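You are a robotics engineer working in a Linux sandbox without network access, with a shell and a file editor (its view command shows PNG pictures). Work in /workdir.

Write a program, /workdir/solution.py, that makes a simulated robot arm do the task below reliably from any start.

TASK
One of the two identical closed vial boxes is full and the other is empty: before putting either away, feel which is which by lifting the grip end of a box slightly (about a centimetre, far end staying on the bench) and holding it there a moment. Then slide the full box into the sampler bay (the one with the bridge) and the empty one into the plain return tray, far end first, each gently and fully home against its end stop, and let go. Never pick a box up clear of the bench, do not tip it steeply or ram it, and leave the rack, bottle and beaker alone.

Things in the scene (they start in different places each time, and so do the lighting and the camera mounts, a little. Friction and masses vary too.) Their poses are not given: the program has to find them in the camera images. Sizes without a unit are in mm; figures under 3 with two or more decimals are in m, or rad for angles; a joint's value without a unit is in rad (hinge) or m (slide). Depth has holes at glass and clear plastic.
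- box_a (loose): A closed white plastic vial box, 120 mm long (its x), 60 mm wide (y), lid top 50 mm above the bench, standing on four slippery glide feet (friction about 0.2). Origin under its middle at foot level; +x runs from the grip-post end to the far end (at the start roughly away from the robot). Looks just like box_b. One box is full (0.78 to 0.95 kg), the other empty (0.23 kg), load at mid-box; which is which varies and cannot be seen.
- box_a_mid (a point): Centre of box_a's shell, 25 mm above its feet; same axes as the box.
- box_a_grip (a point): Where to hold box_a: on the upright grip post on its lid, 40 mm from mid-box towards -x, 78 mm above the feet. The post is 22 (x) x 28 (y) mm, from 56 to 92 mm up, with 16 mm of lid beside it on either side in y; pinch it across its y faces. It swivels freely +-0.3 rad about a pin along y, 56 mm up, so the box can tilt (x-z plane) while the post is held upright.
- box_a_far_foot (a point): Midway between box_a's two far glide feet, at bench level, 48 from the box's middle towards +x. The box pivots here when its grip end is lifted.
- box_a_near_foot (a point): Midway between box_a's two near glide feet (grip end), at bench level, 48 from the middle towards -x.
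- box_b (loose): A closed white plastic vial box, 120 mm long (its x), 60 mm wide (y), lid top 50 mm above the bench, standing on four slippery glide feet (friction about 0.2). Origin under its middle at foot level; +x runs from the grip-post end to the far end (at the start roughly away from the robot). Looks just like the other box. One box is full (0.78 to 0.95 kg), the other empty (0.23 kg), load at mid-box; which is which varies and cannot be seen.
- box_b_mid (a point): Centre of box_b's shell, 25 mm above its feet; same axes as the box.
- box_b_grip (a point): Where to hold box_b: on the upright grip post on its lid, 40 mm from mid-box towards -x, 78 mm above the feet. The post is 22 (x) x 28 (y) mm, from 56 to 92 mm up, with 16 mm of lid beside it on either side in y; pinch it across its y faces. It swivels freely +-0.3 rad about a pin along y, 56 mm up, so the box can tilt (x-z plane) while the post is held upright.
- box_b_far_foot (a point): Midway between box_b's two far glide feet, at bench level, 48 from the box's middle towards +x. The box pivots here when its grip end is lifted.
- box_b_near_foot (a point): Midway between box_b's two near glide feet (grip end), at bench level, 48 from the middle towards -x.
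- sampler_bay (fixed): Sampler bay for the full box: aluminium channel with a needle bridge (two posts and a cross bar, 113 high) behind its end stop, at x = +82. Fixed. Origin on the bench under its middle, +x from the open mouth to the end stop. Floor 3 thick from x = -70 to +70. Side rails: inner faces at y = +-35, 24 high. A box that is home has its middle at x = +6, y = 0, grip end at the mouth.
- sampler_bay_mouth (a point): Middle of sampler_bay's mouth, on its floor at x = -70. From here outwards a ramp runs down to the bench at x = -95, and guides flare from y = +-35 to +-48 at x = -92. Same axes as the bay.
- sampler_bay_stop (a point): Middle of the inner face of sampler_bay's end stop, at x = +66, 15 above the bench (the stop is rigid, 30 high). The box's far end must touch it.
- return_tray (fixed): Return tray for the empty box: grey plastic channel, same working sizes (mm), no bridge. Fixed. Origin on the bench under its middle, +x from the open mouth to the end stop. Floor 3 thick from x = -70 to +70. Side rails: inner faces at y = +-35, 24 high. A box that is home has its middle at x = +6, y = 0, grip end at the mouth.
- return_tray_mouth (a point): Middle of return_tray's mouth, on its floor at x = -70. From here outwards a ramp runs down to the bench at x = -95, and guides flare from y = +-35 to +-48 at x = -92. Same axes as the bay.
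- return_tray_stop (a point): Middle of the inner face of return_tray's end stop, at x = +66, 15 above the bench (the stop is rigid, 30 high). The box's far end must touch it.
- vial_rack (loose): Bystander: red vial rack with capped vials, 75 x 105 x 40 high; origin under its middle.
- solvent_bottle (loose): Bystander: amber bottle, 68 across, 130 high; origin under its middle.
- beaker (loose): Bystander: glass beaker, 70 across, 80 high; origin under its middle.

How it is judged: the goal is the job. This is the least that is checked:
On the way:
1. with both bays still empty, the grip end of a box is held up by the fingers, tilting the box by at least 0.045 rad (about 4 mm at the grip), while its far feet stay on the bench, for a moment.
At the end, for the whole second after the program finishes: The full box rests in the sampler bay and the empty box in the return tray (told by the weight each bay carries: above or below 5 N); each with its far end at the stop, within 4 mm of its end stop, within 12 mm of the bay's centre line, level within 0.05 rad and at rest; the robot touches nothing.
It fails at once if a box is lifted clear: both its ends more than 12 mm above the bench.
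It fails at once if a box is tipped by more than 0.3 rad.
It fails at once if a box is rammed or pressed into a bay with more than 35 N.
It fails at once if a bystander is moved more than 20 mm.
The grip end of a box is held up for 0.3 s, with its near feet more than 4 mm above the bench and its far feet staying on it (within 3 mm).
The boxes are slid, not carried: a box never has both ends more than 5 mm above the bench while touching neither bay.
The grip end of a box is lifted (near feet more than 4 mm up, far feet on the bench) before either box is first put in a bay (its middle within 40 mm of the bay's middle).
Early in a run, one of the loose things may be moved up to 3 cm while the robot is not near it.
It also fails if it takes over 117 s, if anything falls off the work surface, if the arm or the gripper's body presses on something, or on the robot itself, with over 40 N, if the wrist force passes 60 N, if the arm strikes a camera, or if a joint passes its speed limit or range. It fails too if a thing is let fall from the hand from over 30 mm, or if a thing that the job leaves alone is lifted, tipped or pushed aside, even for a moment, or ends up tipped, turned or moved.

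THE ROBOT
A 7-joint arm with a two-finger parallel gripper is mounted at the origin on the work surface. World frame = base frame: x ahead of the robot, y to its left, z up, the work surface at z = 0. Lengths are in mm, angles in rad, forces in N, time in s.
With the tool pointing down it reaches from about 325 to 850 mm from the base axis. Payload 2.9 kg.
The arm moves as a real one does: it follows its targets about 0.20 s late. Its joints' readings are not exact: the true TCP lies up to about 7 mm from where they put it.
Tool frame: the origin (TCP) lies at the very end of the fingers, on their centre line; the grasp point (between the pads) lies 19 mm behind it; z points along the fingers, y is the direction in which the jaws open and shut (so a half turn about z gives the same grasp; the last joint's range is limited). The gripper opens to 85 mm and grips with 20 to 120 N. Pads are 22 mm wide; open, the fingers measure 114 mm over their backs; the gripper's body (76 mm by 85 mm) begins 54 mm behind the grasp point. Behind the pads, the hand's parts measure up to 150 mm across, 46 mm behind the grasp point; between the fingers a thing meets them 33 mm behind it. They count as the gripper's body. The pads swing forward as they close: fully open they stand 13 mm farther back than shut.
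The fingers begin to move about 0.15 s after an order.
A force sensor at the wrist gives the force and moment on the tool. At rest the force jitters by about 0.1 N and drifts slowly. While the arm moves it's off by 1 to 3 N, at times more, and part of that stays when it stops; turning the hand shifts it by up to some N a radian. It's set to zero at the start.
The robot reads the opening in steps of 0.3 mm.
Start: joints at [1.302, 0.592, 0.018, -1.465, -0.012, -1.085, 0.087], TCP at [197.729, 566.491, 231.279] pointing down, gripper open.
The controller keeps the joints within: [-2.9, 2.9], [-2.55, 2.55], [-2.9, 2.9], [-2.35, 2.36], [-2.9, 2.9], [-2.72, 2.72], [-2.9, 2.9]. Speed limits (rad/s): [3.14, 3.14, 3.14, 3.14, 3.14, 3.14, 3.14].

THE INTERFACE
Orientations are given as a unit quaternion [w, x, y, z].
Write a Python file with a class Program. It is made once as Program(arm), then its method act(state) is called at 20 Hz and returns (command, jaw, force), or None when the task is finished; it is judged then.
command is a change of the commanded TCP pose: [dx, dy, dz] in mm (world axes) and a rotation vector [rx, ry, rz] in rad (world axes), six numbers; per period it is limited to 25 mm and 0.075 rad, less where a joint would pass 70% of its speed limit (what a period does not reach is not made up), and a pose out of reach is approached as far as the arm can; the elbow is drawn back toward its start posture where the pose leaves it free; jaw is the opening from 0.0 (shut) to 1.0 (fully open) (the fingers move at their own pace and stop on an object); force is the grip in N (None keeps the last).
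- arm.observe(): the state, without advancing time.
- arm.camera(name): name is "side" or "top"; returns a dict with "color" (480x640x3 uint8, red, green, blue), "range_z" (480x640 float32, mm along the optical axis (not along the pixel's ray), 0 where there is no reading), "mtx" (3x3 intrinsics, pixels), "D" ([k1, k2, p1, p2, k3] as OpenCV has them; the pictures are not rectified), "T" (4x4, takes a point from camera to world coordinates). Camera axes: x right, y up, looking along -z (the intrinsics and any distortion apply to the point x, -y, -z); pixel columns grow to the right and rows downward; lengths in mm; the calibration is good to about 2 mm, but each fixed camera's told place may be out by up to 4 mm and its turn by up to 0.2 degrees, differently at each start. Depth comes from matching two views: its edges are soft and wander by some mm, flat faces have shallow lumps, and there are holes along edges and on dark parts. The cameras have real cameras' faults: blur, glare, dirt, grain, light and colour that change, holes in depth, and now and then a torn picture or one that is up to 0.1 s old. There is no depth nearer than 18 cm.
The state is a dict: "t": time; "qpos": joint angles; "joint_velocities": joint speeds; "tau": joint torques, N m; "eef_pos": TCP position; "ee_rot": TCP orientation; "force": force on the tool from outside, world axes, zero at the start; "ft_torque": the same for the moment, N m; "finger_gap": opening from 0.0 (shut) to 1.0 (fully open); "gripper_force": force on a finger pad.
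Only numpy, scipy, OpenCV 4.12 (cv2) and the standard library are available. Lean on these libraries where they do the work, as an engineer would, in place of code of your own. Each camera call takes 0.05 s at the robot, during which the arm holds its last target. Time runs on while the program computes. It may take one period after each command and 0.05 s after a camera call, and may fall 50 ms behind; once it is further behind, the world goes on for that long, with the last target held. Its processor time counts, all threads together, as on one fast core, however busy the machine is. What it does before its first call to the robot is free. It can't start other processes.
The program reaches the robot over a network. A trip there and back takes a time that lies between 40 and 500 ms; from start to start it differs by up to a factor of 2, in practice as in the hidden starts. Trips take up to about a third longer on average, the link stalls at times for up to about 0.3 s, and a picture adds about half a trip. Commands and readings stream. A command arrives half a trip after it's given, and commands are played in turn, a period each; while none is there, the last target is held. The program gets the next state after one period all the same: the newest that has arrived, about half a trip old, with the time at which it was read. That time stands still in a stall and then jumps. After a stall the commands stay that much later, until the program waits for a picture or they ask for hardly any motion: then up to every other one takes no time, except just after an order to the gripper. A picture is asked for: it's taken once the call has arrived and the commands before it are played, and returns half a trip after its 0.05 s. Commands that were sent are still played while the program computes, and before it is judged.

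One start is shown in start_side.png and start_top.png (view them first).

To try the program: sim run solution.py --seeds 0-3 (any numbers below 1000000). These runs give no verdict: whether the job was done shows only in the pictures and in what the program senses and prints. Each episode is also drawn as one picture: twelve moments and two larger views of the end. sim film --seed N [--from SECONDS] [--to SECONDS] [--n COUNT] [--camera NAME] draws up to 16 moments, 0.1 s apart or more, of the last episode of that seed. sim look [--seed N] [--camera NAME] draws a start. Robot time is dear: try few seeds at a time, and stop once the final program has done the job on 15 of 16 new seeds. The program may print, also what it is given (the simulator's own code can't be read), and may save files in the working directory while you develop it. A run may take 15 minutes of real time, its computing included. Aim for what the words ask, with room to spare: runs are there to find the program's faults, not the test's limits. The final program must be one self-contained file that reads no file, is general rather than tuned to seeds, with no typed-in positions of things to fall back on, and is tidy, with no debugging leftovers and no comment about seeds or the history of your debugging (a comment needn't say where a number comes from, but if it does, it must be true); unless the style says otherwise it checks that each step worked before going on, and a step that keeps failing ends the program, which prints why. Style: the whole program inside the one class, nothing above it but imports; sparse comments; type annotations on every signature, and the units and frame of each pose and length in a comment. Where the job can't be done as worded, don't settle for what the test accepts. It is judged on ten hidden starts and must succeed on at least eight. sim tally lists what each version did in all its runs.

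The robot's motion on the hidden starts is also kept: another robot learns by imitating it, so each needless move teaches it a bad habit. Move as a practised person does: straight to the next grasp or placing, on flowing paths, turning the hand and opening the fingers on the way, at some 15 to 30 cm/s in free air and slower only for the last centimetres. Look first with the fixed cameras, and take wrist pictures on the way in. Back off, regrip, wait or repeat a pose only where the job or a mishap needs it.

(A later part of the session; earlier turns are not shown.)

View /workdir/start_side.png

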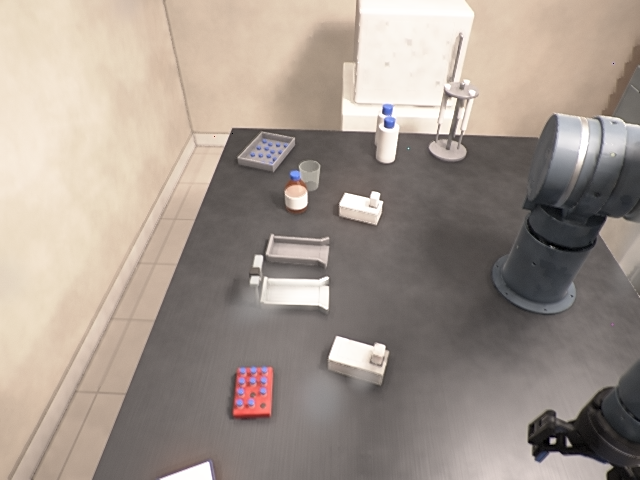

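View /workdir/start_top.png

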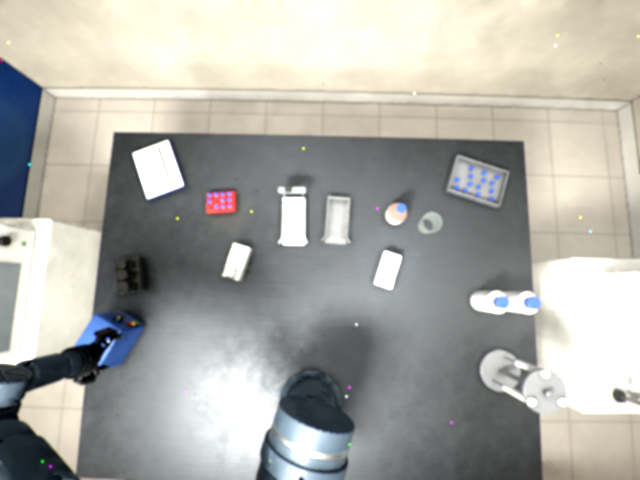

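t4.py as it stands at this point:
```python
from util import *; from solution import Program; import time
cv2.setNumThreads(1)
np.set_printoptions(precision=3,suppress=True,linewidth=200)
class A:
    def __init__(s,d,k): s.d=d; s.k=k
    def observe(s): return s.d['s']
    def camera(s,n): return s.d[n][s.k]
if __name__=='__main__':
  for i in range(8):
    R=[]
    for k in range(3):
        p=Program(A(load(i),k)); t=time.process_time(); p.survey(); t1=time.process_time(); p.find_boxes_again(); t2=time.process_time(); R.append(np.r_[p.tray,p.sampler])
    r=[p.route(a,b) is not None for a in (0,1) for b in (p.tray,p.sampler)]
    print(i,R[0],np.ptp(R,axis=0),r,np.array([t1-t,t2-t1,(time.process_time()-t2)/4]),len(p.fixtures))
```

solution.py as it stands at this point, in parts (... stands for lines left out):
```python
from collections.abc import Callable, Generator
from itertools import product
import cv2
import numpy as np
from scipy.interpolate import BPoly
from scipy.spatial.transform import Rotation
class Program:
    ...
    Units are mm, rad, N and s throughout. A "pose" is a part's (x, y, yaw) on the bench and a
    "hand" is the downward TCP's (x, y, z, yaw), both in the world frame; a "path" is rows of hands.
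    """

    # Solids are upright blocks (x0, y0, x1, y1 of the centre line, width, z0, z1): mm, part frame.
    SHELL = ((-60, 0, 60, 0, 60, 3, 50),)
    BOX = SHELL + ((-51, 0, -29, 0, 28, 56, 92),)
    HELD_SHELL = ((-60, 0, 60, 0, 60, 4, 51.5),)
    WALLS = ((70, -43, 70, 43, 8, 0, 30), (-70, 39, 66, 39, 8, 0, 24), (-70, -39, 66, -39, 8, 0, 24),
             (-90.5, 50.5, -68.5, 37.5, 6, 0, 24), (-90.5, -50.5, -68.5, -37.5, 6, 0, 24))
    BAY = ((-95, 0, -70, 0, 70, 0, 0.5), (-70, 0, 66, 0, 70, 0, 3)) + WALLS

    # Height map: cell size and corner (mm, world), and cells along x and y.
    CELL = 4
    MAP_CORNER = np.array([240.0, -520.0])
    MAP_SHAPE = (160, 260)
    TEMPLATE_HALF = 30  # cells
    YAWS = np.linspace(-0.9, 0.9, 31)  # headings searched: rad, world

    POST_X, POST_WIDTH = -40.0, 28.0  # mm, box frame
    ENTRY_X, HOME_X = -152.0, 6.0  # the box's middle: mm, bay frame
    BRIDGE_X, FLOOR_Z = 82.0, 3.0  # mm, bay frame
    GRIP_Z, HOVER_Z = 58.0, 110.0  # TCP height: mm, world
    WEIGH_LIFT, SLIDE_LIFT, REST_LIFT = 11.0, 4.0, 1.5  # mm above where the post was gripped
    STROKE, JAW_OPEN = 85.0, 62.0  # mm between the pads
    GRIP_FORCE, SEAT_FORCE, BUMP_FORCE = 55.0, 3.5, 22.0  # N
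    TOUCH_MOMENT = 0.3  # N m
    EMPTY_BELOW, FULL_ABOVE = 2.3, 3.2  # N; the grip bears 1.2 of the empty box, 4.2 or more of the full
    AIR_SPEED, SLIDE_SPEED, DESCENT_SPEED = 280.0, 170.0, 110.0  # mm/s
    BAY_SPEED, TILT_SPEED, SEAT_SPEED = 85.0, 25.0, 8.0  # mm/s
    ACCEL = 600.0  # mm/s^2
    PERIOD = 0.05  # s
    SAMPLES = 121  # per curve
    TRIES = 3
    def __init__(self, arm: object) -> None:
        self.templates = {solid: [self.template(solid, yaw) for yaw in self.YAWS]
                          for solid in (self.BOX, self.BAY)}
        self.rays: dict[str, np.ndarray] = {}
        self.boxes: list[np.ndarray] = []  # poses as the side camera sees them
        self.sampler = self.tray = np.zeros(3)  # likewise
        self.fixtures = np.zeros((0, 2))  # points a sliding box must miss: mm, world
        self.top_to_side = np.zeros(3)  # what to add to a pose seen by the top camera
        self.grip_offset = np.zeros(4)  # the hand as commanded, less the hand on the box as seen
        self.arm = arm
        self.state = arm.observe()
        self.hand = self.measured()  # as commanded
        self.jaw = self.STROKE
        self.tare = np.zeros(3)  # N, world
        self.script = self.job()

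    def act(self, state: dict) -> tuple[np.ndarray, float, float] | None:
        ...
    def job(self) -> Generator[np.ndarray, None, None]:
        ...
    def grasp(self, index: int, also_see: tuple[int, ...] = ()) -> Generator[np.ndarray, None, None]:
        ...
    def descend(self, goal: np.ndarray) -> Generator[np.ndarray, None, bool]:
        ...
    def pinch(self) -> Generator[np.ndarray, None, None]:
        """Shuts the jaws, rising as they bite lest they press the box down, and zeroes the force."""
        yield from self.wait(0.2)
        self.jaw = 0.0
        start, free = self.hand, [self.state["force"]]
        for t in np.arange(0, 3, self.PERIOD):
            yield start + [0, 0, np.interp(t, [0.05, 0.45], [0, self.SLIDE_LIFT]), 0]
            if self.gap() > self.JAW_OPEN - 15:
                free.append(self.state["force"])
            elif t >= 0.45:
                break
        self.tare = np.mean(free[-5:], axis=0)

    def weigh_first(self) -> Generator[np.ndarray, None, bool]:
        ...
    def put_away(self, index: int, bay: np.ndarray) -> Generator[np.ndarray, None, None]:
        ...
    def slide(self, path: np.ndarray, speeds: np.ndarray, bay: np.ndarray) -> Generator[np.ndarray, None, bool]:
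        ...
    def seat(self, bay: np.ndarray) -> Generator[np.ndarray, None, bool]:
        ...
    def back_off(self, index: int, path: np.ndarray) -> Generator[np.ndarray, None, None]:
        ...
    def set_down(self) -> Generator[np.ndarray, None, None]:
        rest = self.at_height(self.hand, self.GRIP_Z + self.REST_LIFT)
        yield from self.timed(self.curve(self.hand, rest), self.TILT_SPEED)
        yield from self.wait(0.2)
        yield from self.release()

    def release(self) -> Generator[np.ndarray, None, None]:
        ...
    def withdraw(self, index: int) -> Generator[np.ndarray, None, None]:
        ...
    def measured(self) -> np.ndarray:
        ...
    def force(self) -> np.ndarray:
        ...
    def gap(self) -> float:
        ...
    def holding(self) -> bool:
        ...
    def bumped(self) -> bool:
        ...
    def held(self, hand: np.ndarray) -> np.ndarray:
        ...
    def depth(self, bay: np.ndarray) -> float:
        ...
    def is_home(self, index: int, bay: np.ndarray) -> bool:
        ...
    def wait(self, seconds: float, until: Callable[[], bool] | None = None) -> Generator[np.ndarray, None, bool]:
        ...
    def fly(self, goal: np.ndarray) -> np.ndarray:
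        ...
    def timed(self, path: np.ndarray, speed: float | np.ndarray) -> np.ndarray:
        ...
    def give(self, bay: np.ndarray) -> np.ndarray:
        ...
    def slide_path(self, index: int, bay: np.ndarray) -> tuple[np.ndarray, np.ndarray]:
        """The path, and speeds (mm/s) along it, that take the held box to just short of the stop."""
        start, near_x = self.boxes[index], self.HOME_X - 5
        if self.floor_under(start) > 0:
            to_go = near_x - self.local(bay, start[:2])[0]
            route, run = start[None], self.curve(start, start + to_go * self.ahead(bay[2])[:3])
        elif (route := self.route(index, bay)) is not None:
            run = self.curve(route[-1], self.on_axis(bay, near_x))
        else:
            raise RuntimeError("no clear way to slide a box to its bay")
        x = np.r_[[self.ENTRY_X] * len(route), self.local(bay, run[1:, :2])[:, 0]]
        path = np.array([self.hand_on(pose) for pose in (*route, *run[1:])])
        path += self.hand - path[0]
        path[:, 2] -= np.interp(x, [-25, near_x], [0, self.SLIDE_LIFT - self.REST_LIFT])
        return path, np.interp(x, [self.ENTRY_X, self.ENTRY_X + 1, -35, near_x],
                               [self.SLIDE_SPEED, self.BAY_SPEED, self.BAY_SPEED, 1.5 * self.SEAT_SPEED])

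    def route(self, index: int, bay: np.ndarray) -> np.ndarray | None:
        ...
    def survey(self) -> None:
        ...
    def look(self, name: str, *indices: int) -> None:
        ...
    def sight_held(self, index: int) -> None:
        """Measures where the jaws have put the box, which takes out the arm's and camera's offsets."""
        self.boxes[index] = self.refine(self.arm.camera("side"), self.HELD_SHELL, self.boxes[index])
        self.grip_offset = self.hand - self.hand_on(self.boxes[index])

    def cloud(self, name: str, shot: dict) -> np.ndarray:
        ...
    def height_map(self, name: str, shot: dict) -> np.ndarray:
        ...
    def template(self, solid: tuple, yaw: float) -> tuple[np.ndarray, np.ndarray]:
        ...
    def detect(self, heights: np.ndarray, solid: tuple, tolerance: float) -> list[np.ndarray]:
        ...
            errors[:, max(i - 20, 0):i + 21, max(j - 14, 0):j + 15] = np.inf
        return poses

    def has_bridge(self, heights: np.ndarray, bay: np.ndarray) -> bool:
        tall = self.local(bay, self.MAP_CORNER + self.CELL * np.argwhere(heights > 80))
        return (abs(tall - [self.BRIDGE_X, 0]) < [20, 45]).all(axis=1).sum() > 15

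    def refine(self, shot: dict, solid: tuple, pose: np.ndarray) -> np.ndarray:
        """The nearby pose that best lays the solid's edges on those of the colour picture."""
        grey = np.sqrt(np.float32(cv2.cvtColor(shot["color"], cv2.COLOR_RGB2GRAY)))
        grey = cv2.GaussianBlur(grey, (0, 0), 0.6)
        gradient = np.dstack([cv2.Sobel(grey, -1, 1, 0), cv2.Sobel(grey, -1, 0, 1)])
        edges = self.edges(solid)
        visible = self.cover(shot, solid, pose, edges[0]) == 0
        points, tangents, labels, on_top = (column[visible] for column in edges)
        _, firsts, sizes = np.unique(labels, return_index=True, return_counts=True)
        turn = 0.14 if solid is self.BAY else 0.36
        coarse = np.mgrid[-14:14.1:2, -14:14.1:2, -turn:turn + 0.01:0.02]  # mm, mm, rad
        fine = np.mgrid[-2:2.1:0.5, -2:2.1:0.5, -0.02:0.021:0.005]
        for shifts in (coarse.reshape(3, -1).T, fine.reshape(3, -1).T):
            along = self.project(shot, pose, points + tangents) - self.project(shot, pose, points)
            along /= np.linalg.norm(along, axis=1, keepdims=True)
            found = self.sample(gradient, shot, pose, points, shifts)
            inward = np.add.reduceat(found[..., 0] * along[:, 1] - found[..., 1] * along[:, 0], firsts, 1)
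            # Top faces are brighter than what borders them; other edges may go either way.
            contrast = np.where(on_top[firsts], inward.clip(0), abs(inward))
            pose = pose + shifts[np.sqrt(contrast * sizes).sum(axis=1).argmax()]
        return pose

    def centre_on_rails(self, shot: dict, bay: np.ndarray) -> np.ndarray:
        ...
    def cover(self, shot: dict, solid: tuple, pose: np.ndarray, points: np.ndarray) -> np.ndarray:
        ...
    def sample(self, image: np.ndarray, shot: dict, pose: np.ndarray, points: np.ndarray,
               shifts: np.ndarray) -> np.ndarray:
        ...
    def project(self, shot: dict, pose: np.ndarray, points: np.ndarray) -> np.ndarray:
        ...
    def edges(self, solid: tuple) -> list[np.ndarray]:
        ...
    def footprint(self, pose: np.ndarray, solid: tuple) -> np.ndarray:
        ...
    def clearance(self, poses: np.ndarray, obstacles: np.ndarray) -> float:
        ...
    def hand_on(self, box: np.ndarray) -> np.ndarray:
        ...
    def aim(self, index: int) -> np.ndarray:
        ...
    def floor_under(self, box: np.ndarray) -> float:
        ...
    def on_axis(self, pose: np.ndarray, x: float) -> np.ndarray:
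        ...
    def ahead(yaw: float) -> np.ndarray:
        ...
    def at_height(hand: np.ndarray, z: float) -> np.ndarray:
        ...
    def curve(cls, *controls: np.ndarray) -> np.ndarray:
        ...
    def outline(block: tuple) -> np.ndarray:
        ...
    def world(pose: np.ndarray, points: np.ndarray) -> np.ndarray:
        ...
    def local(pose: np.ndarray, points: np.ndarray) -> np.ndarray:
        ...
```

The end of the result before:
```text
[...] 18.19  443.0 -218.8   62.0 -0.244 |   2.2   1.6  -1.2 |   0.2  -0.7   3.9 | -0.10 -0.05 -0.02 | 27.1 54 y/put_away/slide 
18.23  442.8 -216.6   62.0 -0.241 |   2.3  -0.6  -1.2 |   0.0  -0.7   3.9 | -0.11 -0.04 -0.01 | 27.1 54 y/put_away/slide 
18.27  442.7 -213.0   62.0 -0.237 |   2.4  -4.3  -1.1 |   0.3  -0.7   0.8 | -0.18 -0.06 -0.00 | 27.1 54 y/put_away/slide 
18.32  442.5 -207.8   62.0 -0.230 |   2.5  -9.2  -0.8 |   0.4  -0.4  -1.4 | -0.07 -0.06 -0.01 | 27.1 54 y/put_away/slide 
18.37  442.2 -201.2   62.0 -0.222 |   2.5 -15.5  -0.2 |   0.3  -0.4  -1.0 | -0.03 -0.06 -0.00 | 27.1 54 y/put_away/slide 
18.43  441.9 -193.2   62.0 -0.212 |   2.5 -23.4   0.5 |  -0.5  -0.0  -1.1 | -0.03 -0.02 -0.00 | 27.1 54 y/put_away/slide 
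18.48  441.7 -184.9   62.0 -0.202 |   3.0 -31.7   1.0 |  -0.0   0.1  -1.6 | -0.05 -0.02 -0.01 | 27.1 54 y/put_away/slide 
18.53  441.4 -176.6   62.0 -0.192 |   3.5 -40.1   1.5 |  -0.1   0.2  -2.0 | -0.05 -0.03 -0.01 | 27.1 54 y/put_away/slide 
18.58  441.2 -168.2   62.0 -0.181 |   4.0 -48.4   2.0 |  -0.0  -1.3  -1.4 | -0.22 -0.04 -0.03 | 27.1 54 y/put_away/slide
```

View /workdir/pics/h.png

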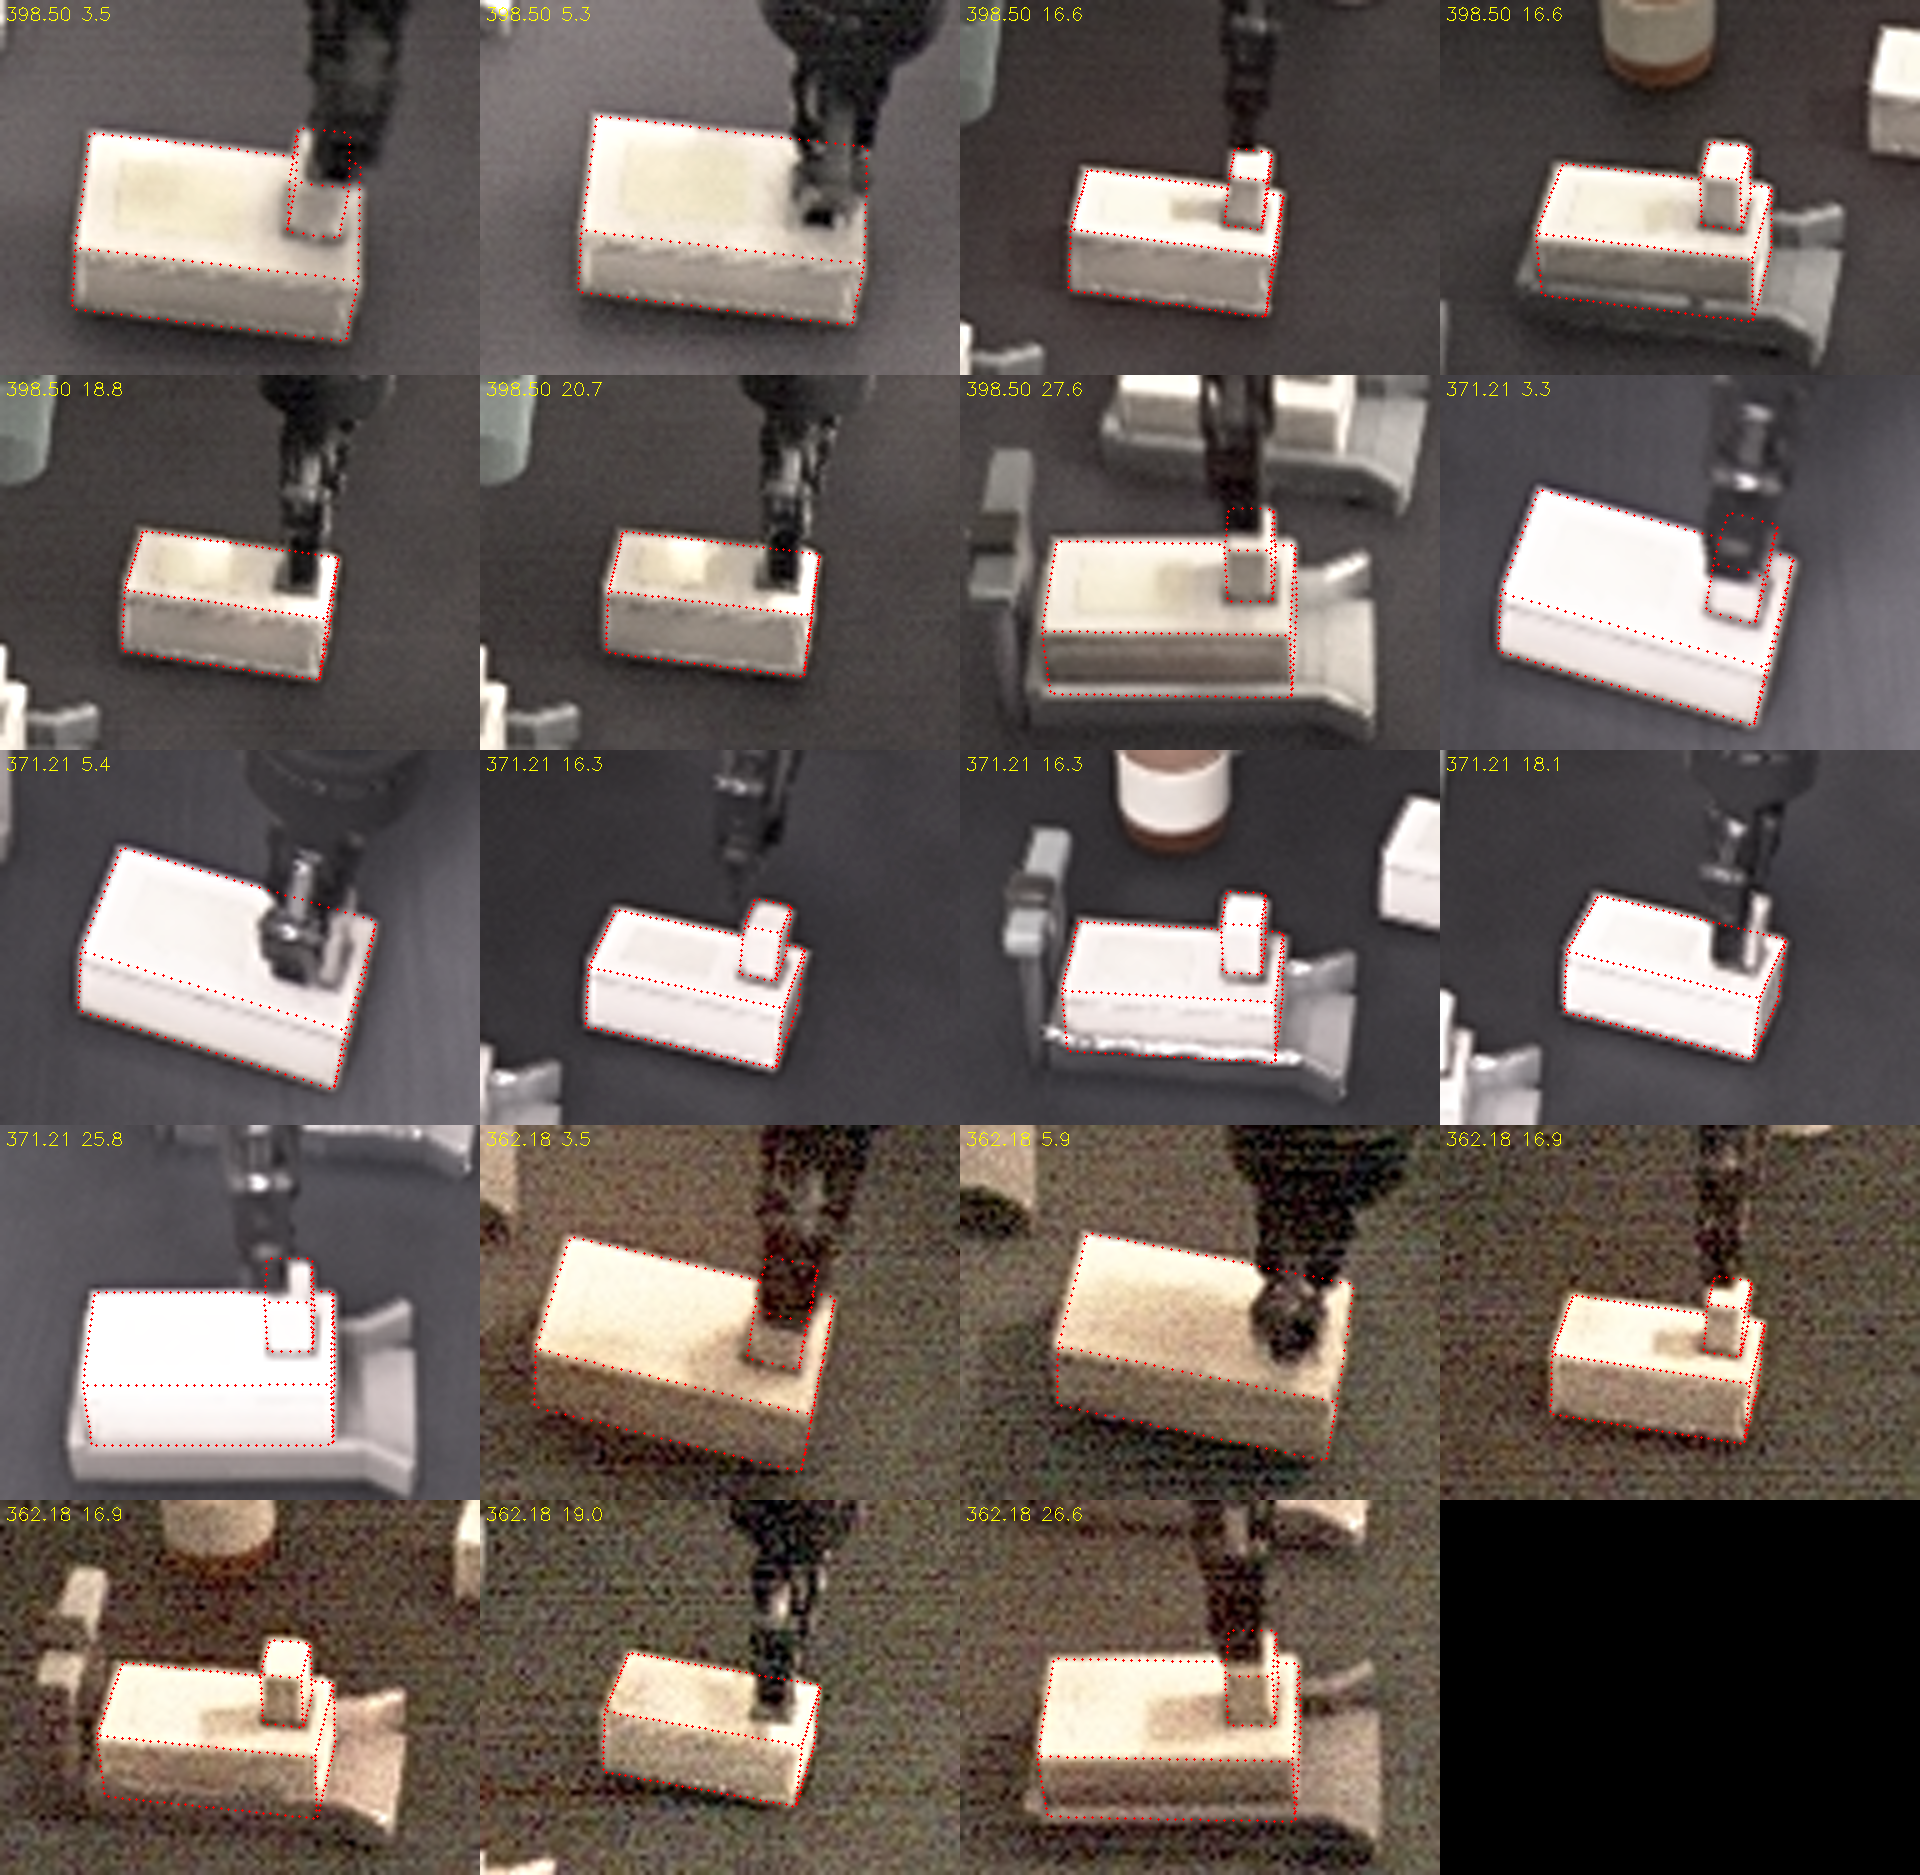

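```bash
cd /workdir; cat > t6.py <<'E'
from t4 import *; import glob
from scipy.spatial.transform import Rotation as R
class P(Program):
    tilt=0
    def project(s,shot,pose,pts):
        return super().project(shot,pose,R.from_euler('y',s.tilt).apply(pts-[48,0,0])+[48,0,0])
p=P(A(load(0),0))
for n in sorted(glob.glob('data/r*.pkl')):
  log,shots,fits=pickle.load(open(n,'rb'))
  for k,solid,q,r in fits:
    if len(solid)!=1: continue
    t=shots[k][1]; l=min(log,key=lambda l:abs(l['t']-t)); c=[x for x in log if x['t']<t and x['finger_gap']*85>33][-1]
    lift=l['meas'][2]-c['meas'][2]; p.tilt=max(lift-.7,0)/88
    b=p.refine(shots[k][2],p.SHELL,q)
    pin=p.on_axis(b,-40+56*p.tilt)
    print(n[6:12],k,'m-h',(l['meas']-l['hand']).round(3),'z0 %.1f lift %.1f Fz %.1f'%(c['meas'][2],lift,l['force'][2]),'old',(c['hand'][[0,1,3]]-p.on_axis(r,-40)).round(2),'new',(c['hand'][[0,1,3]]-pin).round(2))
E
python3 t6.py
```

```text
361.54 3 m-h [ 2.414  2.632  0.249 -0.001] z0 59.5 lift 3.3 Fz -5.5 old [-0.5  0.5  0. ] new [-0.92  0.02  0.01]
361.54 6 m-h [ 2.019  2.946 -0.968 -0.   ] z0 61.0 lift 0.1 Fz 3.1 old [-0.94 -4.51  0.02] new [-1.08 -3.3   0.02]
362.18 3 m-h [ 2.095  3.094  1.713 -0.001] z0 58.3 lift 5.9 Fz -5.6 old [ 0.86  2.06 -0.04] new [-1.04  0.53 -0.02]
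362.18 6 m-h [ 2.905  2.106 -0.728 -0.001] z0 61.2 lift 0.1 Fz 3.1 old [-0.46 -5.8   0.03] new [-0.46 -4.3   0.03]
370.45 3 m-h [ 2.123  2.535  0.521 -0.002] z0 58.6 lift 4.5 Fz -5.5 old [-0.95  1.9  -0.01] new [-1.93  0.96  0.01]
370.45 6 m-h [ 2.438  1.728 -0.95  -0.003] z0 60.9 lift 0.1 Fz 3.5 old [-2.9  -3.64  0.04] new [-2.96 -2.33  0.04]
371.21 3 m-h [ 2.274  2.887  0.868 -0.001] z0 58.6 lift 4.8 Fz -4.9 old [ 0.3  -4.77  0.02] new [-0.94 -5.81  0.04]
371.21 6 m-h [ 2.164  1.584 -1.163 -0.003] z0 60.6 lift 0.3 Fz 3.9 old [ -0.68 -11.01   0.04] new [ -0.74 -10.2    0.05]
376.57 3 m-h [ 2.372  3.046  1.524 -0.001] z0 58.4 lift 5.7 Fz -4.7 old [ 0.42  1.84 -0.04] new [-1.89  0.34 -0.01]
376.57 6 m-h [ 0.481  2.422 -0.116 -0.001] z0 60.4 lift 1.5 Fz -2.0 old [ 0.59 -6.57  0.03] new [ 0.62 -6.63  0.04]
384.48 3 m-h [ 2.324  2.818  0.424 -0.001] z0 59.0 lift 3.9 Fz -1.6 old [-0.52  2.4  -0.06] new [-0.56  1.56 -0.04]
384.48 6 m-h [ 1.882  1.686 -1.071 -0.003] z0 60.9 lift 0.0 Fz 1.4 old [ 1.04  0.2  -0.01] new [ 1.04  1.7  -0.01]
398.50 3 m-h [ 2.439  2.87   0.645 -0.001] z0 59.2 lift 4.0 Fz -1.3 old [ 0.49 -0.2   0.01] new [-0.2  -1.49  0.03]
398.50 6 m-h [ 2.705  2.666 -0.771 -0.   ] z0 61.1 lift 0.2 Fz 7.8 old [-0.07 -4.1   0.01] new [ 0.46 -1.9   0.01]
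398.50 7 m-h [ 2.51   0.122  2.45  -0.002] z0 61.1 lift 3.4 Fz -4.7 old [ 1.62 -1.27 -0.03] new [ 0.79 -2.52 -0.  ]
```

```bash
cd /workdir; python3 - <<'E'
s=open('solution.py').read()
def rep(a,b):
    global s
    assert s.count(a)==1,a
    s=s.replace(a,b)
rep("    HELD_SHELL = ((-60, 0, 60, 0, 60, 4, 51.5),)\n","")
rep("    POST_X, POST_WIDTH = -40.0, 28.0  # mm, box frame\n","    START_TCP = (197.729, 566.491, 231.279)  # the arm's stated first target: mm, world\n    POST_X, POST_WIDTH, PIN_Z, FAR_FOOT_X = -40.0, 28.0, 56.0, 48.0  # mm, box frame\n")
rep("58.0, 110.0","60.0, 112.0")
rep("11.0, 4.0, 1.5  # mm above where the post was gripped","10.5, 5.0, 1.0  # of the grip end: mm, world z\n    PAD_PUSH = 0.7  # mm that the pads swing on downwards as they squeeze")
rep("self.hand = self.measured()  # as commanded","self.hand = np.r_[self.START_TCP, self.measured()[3]]  # as commanded\n        self.level_z = self.GRIP_Z  # TCP height at which the held box is level on the bench: mm, world")
rep('''[0.05, 0.45], [0, self.SLIDE_LIFT]''','''[0.1, 0.45], [0, self.SLIDE_LIFT]''')
rep('''        start, free = self.hand, [self.state["force"]]''','''        start, free = self.hand, [self.state]''')
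rep('''free.append(self.state["force"])''','''free.append(self.state)''')
rep('''        self.tare = np.mean(free[-5:], axis=0)
''','''        self.tare = np.mean([state["force"] for state in free[-5:]], axis=0)
        bite_z = free[-1]["eef_pos"][2] + self.PAD_PUSH
        self.level_z = self.GRIP_Z + np.clip(bite_z - start[2], -2, 2)
        yield start + [0, 0, self.level_z - self.GRIP_Z + self.SLIDE_LIFT, 0]
''')
rep("self.at_height(self.hand, self.GRIP_Z + self.REST_LIFT)","self.at_height(self.hand, self.level_z + self.REST_LIFT)")
rep('''        self.boxes[index] = self.refine(self.arm.camera("side"), self.HELD_SHELL, self.boxes[index])
        self.grip_offset = self.hand - self.hand_on(self.boxes[index])
''','''        shot, box = self.arm.camera("side"), self.boxes[index]
        lift = self.arm.observe()["eef_pos"][2] - self.level_z - self.floor_under(box)
        tilt = max(lift, 0) / (self.FAR_FOOT_X - self.POST_X)
        self.boxes[index] = self.on_axis(self.refine(shot, self.SHELL, box, tilt), self.PIN_Z * tilt)
        self.grip_offset = self.hand - self.hand_on(self.boxes[index])
        self.offsets_y.append((self.hand[1], self.grip_offset[1]))
''')
rep('''        self.arm = arm
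''','''        self.offsets_y: list[tuple[float, float]] = []  # (where, offset) per sighting: mm, world y
        self.arm = arm
''')
rep('''        path += self.hand - path[0]
''','''        path += self.hand - path[0]
        drift = np.interp(bay[1], *zip(*sorted(self.offsets_y))) - self.grip_offset[1]
        path[:, 1] += drift * np.minimum(np.arange(len(path)), len(route) - 1) / (self.SAMPLES - 1)
''')
rep("self.HOME_X - 5\n","self.HOME_X - 6\n")
rep('''solid: tuple, pose: np.ndarray) -> np.ndarray:
        """The nearby pose that best lays the solid's edges on those of the colour picture."""''','''solid: tuple, pose: np.ndarray, tilt: float = 0.0) -> np.ndarray:
        """The nearby pose that best lays the solid's edges on the picture's; tilt (rad) is about a box's far feet."""''')
rep('''        _, firsts, sizes =''','''        pivot = [self.FAR_FOOT_X, 0, 0]
        points = Rotation.from_euler("y", tilt).apply(points - pivot) + pivot
        _, firsts, sizes =''')
open('solution.py','w').write(s)
E
cat > t7.py <<'E'
from t4 import *
p=Program(A(load(0),0)); g=np.random.default_rng(0); u=g.uniform; res={}
for nudge in (0,1):
  for _ in range(600):
    L=np.array([u(640,685),u(78,132),u(-.1,.1)]); R=np.array([u(640,685),-u(78,132),u(-.1,.1)])
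    p.boxes=[np.array([u(455,486),s*u(212,290),u(-.3,.3)]) for s in (1,-1)]
    if nudge: a=u(0,6.3); p.boxes[g.integers(2)][:2]+=30*np.array([np.cos(a),np.sin(a)])
    p.tray,p.sampler=L,R; p.fixtures=np.vstack([p.footprint(b,p.WALLS) for b in (L,R)])
    if p.clearance(np.array(p.boxes),p.fixtures)<2: continue
    bays=[L,R][::g.choice([1,-1])]; o=[0,1]; k='ok'
    if p.route(0,bays[0]) is None: o=[1,0]; k='swap'
    for i in o:
        if p.route(i,bays[i]) is None: k='fail'; print(i,o,p.boxes,bays); break
        p.boxes[i]=p.on_axis(bays[i],6)
    res[nudge,k]=res.get((nudge,k),0)+1
print(res)
E
python3 t7.py; cat solution.py tail.txt > dev.py && sim run dev.py --seeds 6-11 | grep -v drawn
```

```text
{(0, 'ok'): 598, (0, 'swap'): 2, (1, 'ok'): 598, (1, 'swap'): 2}
seed 6: stopped at 5.58 s: the program stopped with an error, or used up its computing time (5.58 s, 0.4 s of it while the program computed)
  peaks (forces smoothed over 0.04 s; joint_speed as a share of its limit): {'wrist_N': 4.32, 'joint_speed': 0.14}
  printed:
    Traceback (most recent call last):
      File "/workdir/dev.py", line 574, in act
        t = time.process_time(); r = super().act(st); t = time.process_time() - t
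                                     ~~~~~~~~~~~^^^^
      File "/workdir/dev.py", line 70, in act
        target = next(self.script)
      File "/workdir/dev.py", line 83, in job
        full = yield from self.weigh_first()
               ^^^^^^^^^^^^^^^^^^^^^^^^^^^^^
      File "/workdir/dev.py", line 143, in weigh_first
        yield from self.grasp(0)
      File "/workdir/dev.py", line 110, in grasp
        self.sight_held(index)
        ~~~~~~~~~~~~~~~^^^^^^^
      File "/workdir/dev.py", line 369, in sight_held
        self.boxes[index] = self.on_axis(self.refine(shot, self.SHELL, box, tilt), self.PIN_Z * tilt)
                                         ~~~~~~~~~~~^^^^^^^^^^^^^^^^^^^^^^^^^^^^^
    TypeError: Program.refine() takes 4 positional arguments but 5 were given
    3.0 look side 0 (array([472.   , 240.   ,  -0.105]), array([-1.321,  1.247, -0.045]))
seed 7: stopped at 6.35 s: the program stopped with an error, or used up its computing time (6.35 s, 0.39 s of it while the program computed)
  peaks (forces smoothed over 0.04 s; joint_speed as a share of its limit): {'wrist_N': 3.73, 'joint_speed': 0.13}
  printed:
    Traceback (most recent call last):
      File "/workdir/dev.py", line 574, in act
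        t = time.process_time(); r = super().act(st); t = time.process_time() - t
                                     ~~~~~~~~~~~^^^^
      File "/workdir/dev.py", line 70, in act
        target = next(self.script)
      File "/workdir/dev.py", line 83, in job
        full = yield from self.weigh_first()
               ^^^^^^^^^^^^^^^^^^^^^^^^^^^^^
      File "/workdir/dev.py", line 143, in weigh_first
        yield from self.grasp(0)
      File "/workdir/dev.py", line 110, in grasp
        self.sight_held(index)
        ~~~~~~~~~~~~~~~^^^^^^^
      File "/workdir/dev.py", line 369, in sight_held
        self.boxes[index] = self.on_axis(self.refine(shot, self.SHELL, box, tilt), self.PIN_Z * tilt)
                                         ~~~~~~~~~~~^^^^^^^^^^^^^^^^^^^^^^^^^^^^^
    TypeError: Program.refine() takes 4 positional arguments but 5 were given
    3.3 look side 0 (array([475.   , 282.5  ,  -0.195]), array([-1.76 , -0.   , -0.135]))
seed 8: stopped at 5.77 s: the program stopped with an error, or used up its computing time (5.77 s, 0.39 s of it while the program computed)
  peaks (forces smoothed over 0.04 s; joint_speed as a share of its limit): {'wrist_N': 4.78, 'joint_speed': 0.13}
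  printed:
    Traceback (most recent call last):
      File "/workdir/dev.py", line 574, in act
        t = time.process_time(); r = super().act(st); t = time.process_time() - t
                                     ~~~~~~~~~~~^^^^
      File "/workdir/dev.py", line 70, in act
        target = next(self.script)
      File "/workdir/dev.py", line 83, in job
        full = yield from self.weigh_first()
               ^^^^^^^^^^^^^^^^^^^^^^^^^^^^^
      File "/workdir/dev.py", line 143, in weigh_first
        yield from self.grasp(0)
      File "/workdir/dev.py", line 110, in grasp
        self.sight_held(index)
        ~~~~~~~~~~~~~~~^^^^^^^
      File "/workdir/dev.py", line 369, in sight_held
        self.boxes[index] = self.on_axis(self.refine(shot, self.SHELL, box, tilt), self.PIN_Z * tilt)
                                         ~~~~~~~~~~~^^^^^^^^^^^^^^^^^^^^^^^^^^^^^
    TypeError: Program.refine() takes 4 positional arguments but 5 were given
    3.0 look side 0 (array([463.  , 284.5 ,   0.14]), array([ 4.009,  1.   , -0.04 ]))
seed 9: stopped at 5.51 s: the program stopped with an error, or used up its computing time (5.51 s, 0.4 s of it while the program computed)
  peaks (forces smoothed over 0.04 s; joint_speed as a share of its limit): {'wrist_N': 2.96, 'joint_speed': 0.15}
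  printed:
    Traceback (most recent call last):
      File "/workdir/dev.py", line 574, in act
        t = time.process_time(); r = super().act(st); t = time.process_time() - t
                                     ~~~~~~~~~~~^^^^
      File "/workdir/dev.py", line 70, in act
        target = next(self.script)
      File "/workdir/dev.py", line 83, in job
        full = yield from self.weigh_first()
               ^^^^^^^^^^^^^^^^^^^^^^^^^^^^^
      File "/workdir/dev.py", line 143, in weigh_first
        yield from self.grasp(0)
      File "/workdir/dev.py", line 110, in grasp
        self.sight_held(index)
        ~~~~~~~~~~~~~~~^^^^^^^
      File "/workdir/dev.py", line 369, in sight_held
        self.boxes[index] = self.on_axis(self.refine(shot, self.SHELL, box, tilt), self.PIN_Z * tilt)
                                         ~~~~~~~~~~~^^^^^^^^^^^^^^^^^^^^^^^^^^^^^
    TypeError: Program.refine() takes 4 positional arguments but 5 were given
    3.1 look side 0 (array([483.  , 239.  ,   0.15]), array([-0.05 , -3.254, -0.03 ]))
seed 10: stopped at 5.67 s: the program stopped with an error, or used up its computing time (5.67 s, 0.39 s of it while the program computed)
  peaks (forces smoothed over 0.04 s; joint_speed as a share of its limit): {'wrist_N': 3.47, 'joint_speed': 0.14}
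  printed:
    Traceback (most recent call last):
      File "/workdir/dev.py", line 574, in act
        t = time.process_time(); r = super().act(st); t = time.process_time() - t
                                     ~~~~~~~~~~~^^^^
      File "/workdir/dev.py", line 70, in act
        target = next(self.script)
      File "/workdir/dev.py", line 83, in job
        full = yield from self.weigh_first()
               ^^^^^^^^^^^^^^^^^^^^^^^^^^^^^
      File "/workdir/dev.py", line 143, in weigh_first
        yield from self.grasp(0)
      File "/workdir/dev.py", line 110, in grasp
        self.sight_held(index)
        ~~~~~~~~~~~~~~~^^^^^^^
      File "/workdir/dev.py", line 369, in sight_held
        self.boxes[index] = self.on_axis(self.refine(shot, self.SHELL, box, tilt), self.PIN_Z * tilt)
                                         ~~~~~~~~~~~^^^^^^^^^^^^^^^^^^^^^^^^^^^^^
    TypeError: Program.refine() takes 4 positional arguments but 5 were given
    3.0 look side 0 (array([482.  , 231.5 ,  -0.23]), array([ 3.641, -2.754, -0.05 ]))
seed 11: stopped at 6.16 s: the program stopped with an error, or used up its computing time (6.16 s, 0.35 s of it while the program computed)
  peaks (forces smoothed over 0.04 s; joint_speed as a share of its limit): {'wrist_N': 5.19, 'joint_speed': 0.13}
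  printed:
    Traceback (most recent call last):
      File "/workdir/dev.py", line 574, in act
        t = time.process_time(); r = super().act(st); t = time.process_time() - t
                                     ~~~~~~~~~~~^^^^
      File "/workdir/dev.py", line 70, in act
        target = next(self.script)
      File "/workdir/dev.py", line 83, in job
        full = yield from self.weigh_first()
               ^^^^^^^^^^^^^^^^^^^^^^^^^^^^^
      File "/workdir/dev.py", line 143, in weigh_first
        yield from self.grasp(0)
      File "/workdir/dev.py", line 110, in grasp
        self.sight_held(index)
        ~~~~~~~~~~~~~~~^^^^^^^
      File "/workdir/dev.py", line 369, in sight_held
        self.boxes[index] = self.on_axis(self.refine(shot, self.SHELL, box, tilt), self.PIN_Z * tilt)
                                         ~~~~~~~~~~~^^^^^^^^^^^^^^^^^^^^^^^^^^^^^
    TypeError: Program.refine() takes 4 positional arguments but 5 were given
    3.1 look side 0 (array([461.  , 248.5 ,  -0.31]), array([ 1.45 ,  0.735, -0.13 ]))
6 run
```

```bash
cd /workdir; sed -i 's/def refine(s, shot, solid, pose):/def refine(s, shot, solid, pose, *a):/; s/super().refine(shot, solid, pose);/super().refine(shot, solid, pose, *a);/' tail.txt
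cat > t8.py <<'E'
from t4 import *; import glob
p=Program(A(load(0),0))
class U(Program):
    def edges(s,*a):
        r=super().edges(*a); r[3]=r[3]&False; return r
u=U(A(load(0),0))
for n in sorted(glob.glob('data/r*.pkl')):
  log,shots,fits=pickle.load(open(n,'rb'))
  for k,solid,q,r in fits:
    if len(solid)!=2 or q[0]>560: continue
    ref=u.refine(shots[1][2],p.BOX,q)
    print(n[6:12],k,*[(x.refine(shots[k][2],s,q)-ref) for x in (p,u) for s in (p.BOX,p.SHELL)],p.refine(shots[1][2],p.BOX,q)-ref)
E
python3 t8.py
```

```text
361.54 2 [0.    0.    0.005] [0.   0.   0.01] [0.    0.    0.005] [0.   0.   0.01] [0. 0. 0.]
361.54 5 [0.  0.5 0. ] [ 0.   -1.    0.03] [0.  0.5 0. ] [ 0.   -1.    0.03] [0. 0. 0.]
362.18 2 [-0.5  -0.5   0.01] [-0.5   0.    0.01] [-1.    -0.5    0.015] [-0.5   0.    0.01] [0. 0. 0.]
362.18 5 [ 0.     0.5   -0.015] [ 0.    -0.5    0.005] [ 0.     0.5   -0.015] [ 0.    -0.5    0.005] [0. 0. 0.]
370.45 2 [0.  0.5 0. ] [0.  0.5 0. ] [-0.5   0.5  -0.02] [0.  0.5 0. ] [0. 0. 0.]
370.45 5 [-1.   0.5  0. ] [ 0.     0.5   -0.025] [-1.   0.5  0. ] [ 0.     0.5   -0.025] [0. 0. 0.]
371.21 2 [0. 0. 0.] [-0.5    0.5   -0.005] [ 0.5   1.   -0.02] [-0.5    0.5   -0.005] [0. 0. 0.]
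371.21 5 [0. 0. 0.] [-0.5   0.5  -0.02] [0. 0. 0.] [-0.5   0.5  -0.02] [0. 0. 0.]
376.57 2 [-0.5  0.5  0. ] [-0.5    0.5   -0.005] [-0.5   0.5   0.01] [-0.5    0.5   -0.005] [0. 0. 0.]
376.57 5 [ 0.     0.5   -0.015] [ 0.     0.5   -0.025] [0.  0.5 0. ] [ 0.     0.5   -0.025] [ 0.     0.5   -0.005]
384.48 2 [ 0.    0.   -0.01] [ 0.    0.   -0.02] [ 0.    -0.5   -0.005] [ 0.    0.   -0.02] [0. 0. 0.]
384.48 5 [0. 0. 0.] [-0.5   1.   -0.03] [0. 0. 0.] [-0.5   1.   -0.03] [0. 0. 0.]
398.50 2 [0.5  0.   0.01] [ 0.     0.    -0.005] [ 0.5  -0.5   0.01] [ 0.     0.    -0.005] [0. 0. 0.]
398.50 5 [0.    0.5   0.015] [-0.5  -0.5   0.03] [0.    0.5   0.015] [-0.5  -0.5   0.03] [0. 0. 0.]
```

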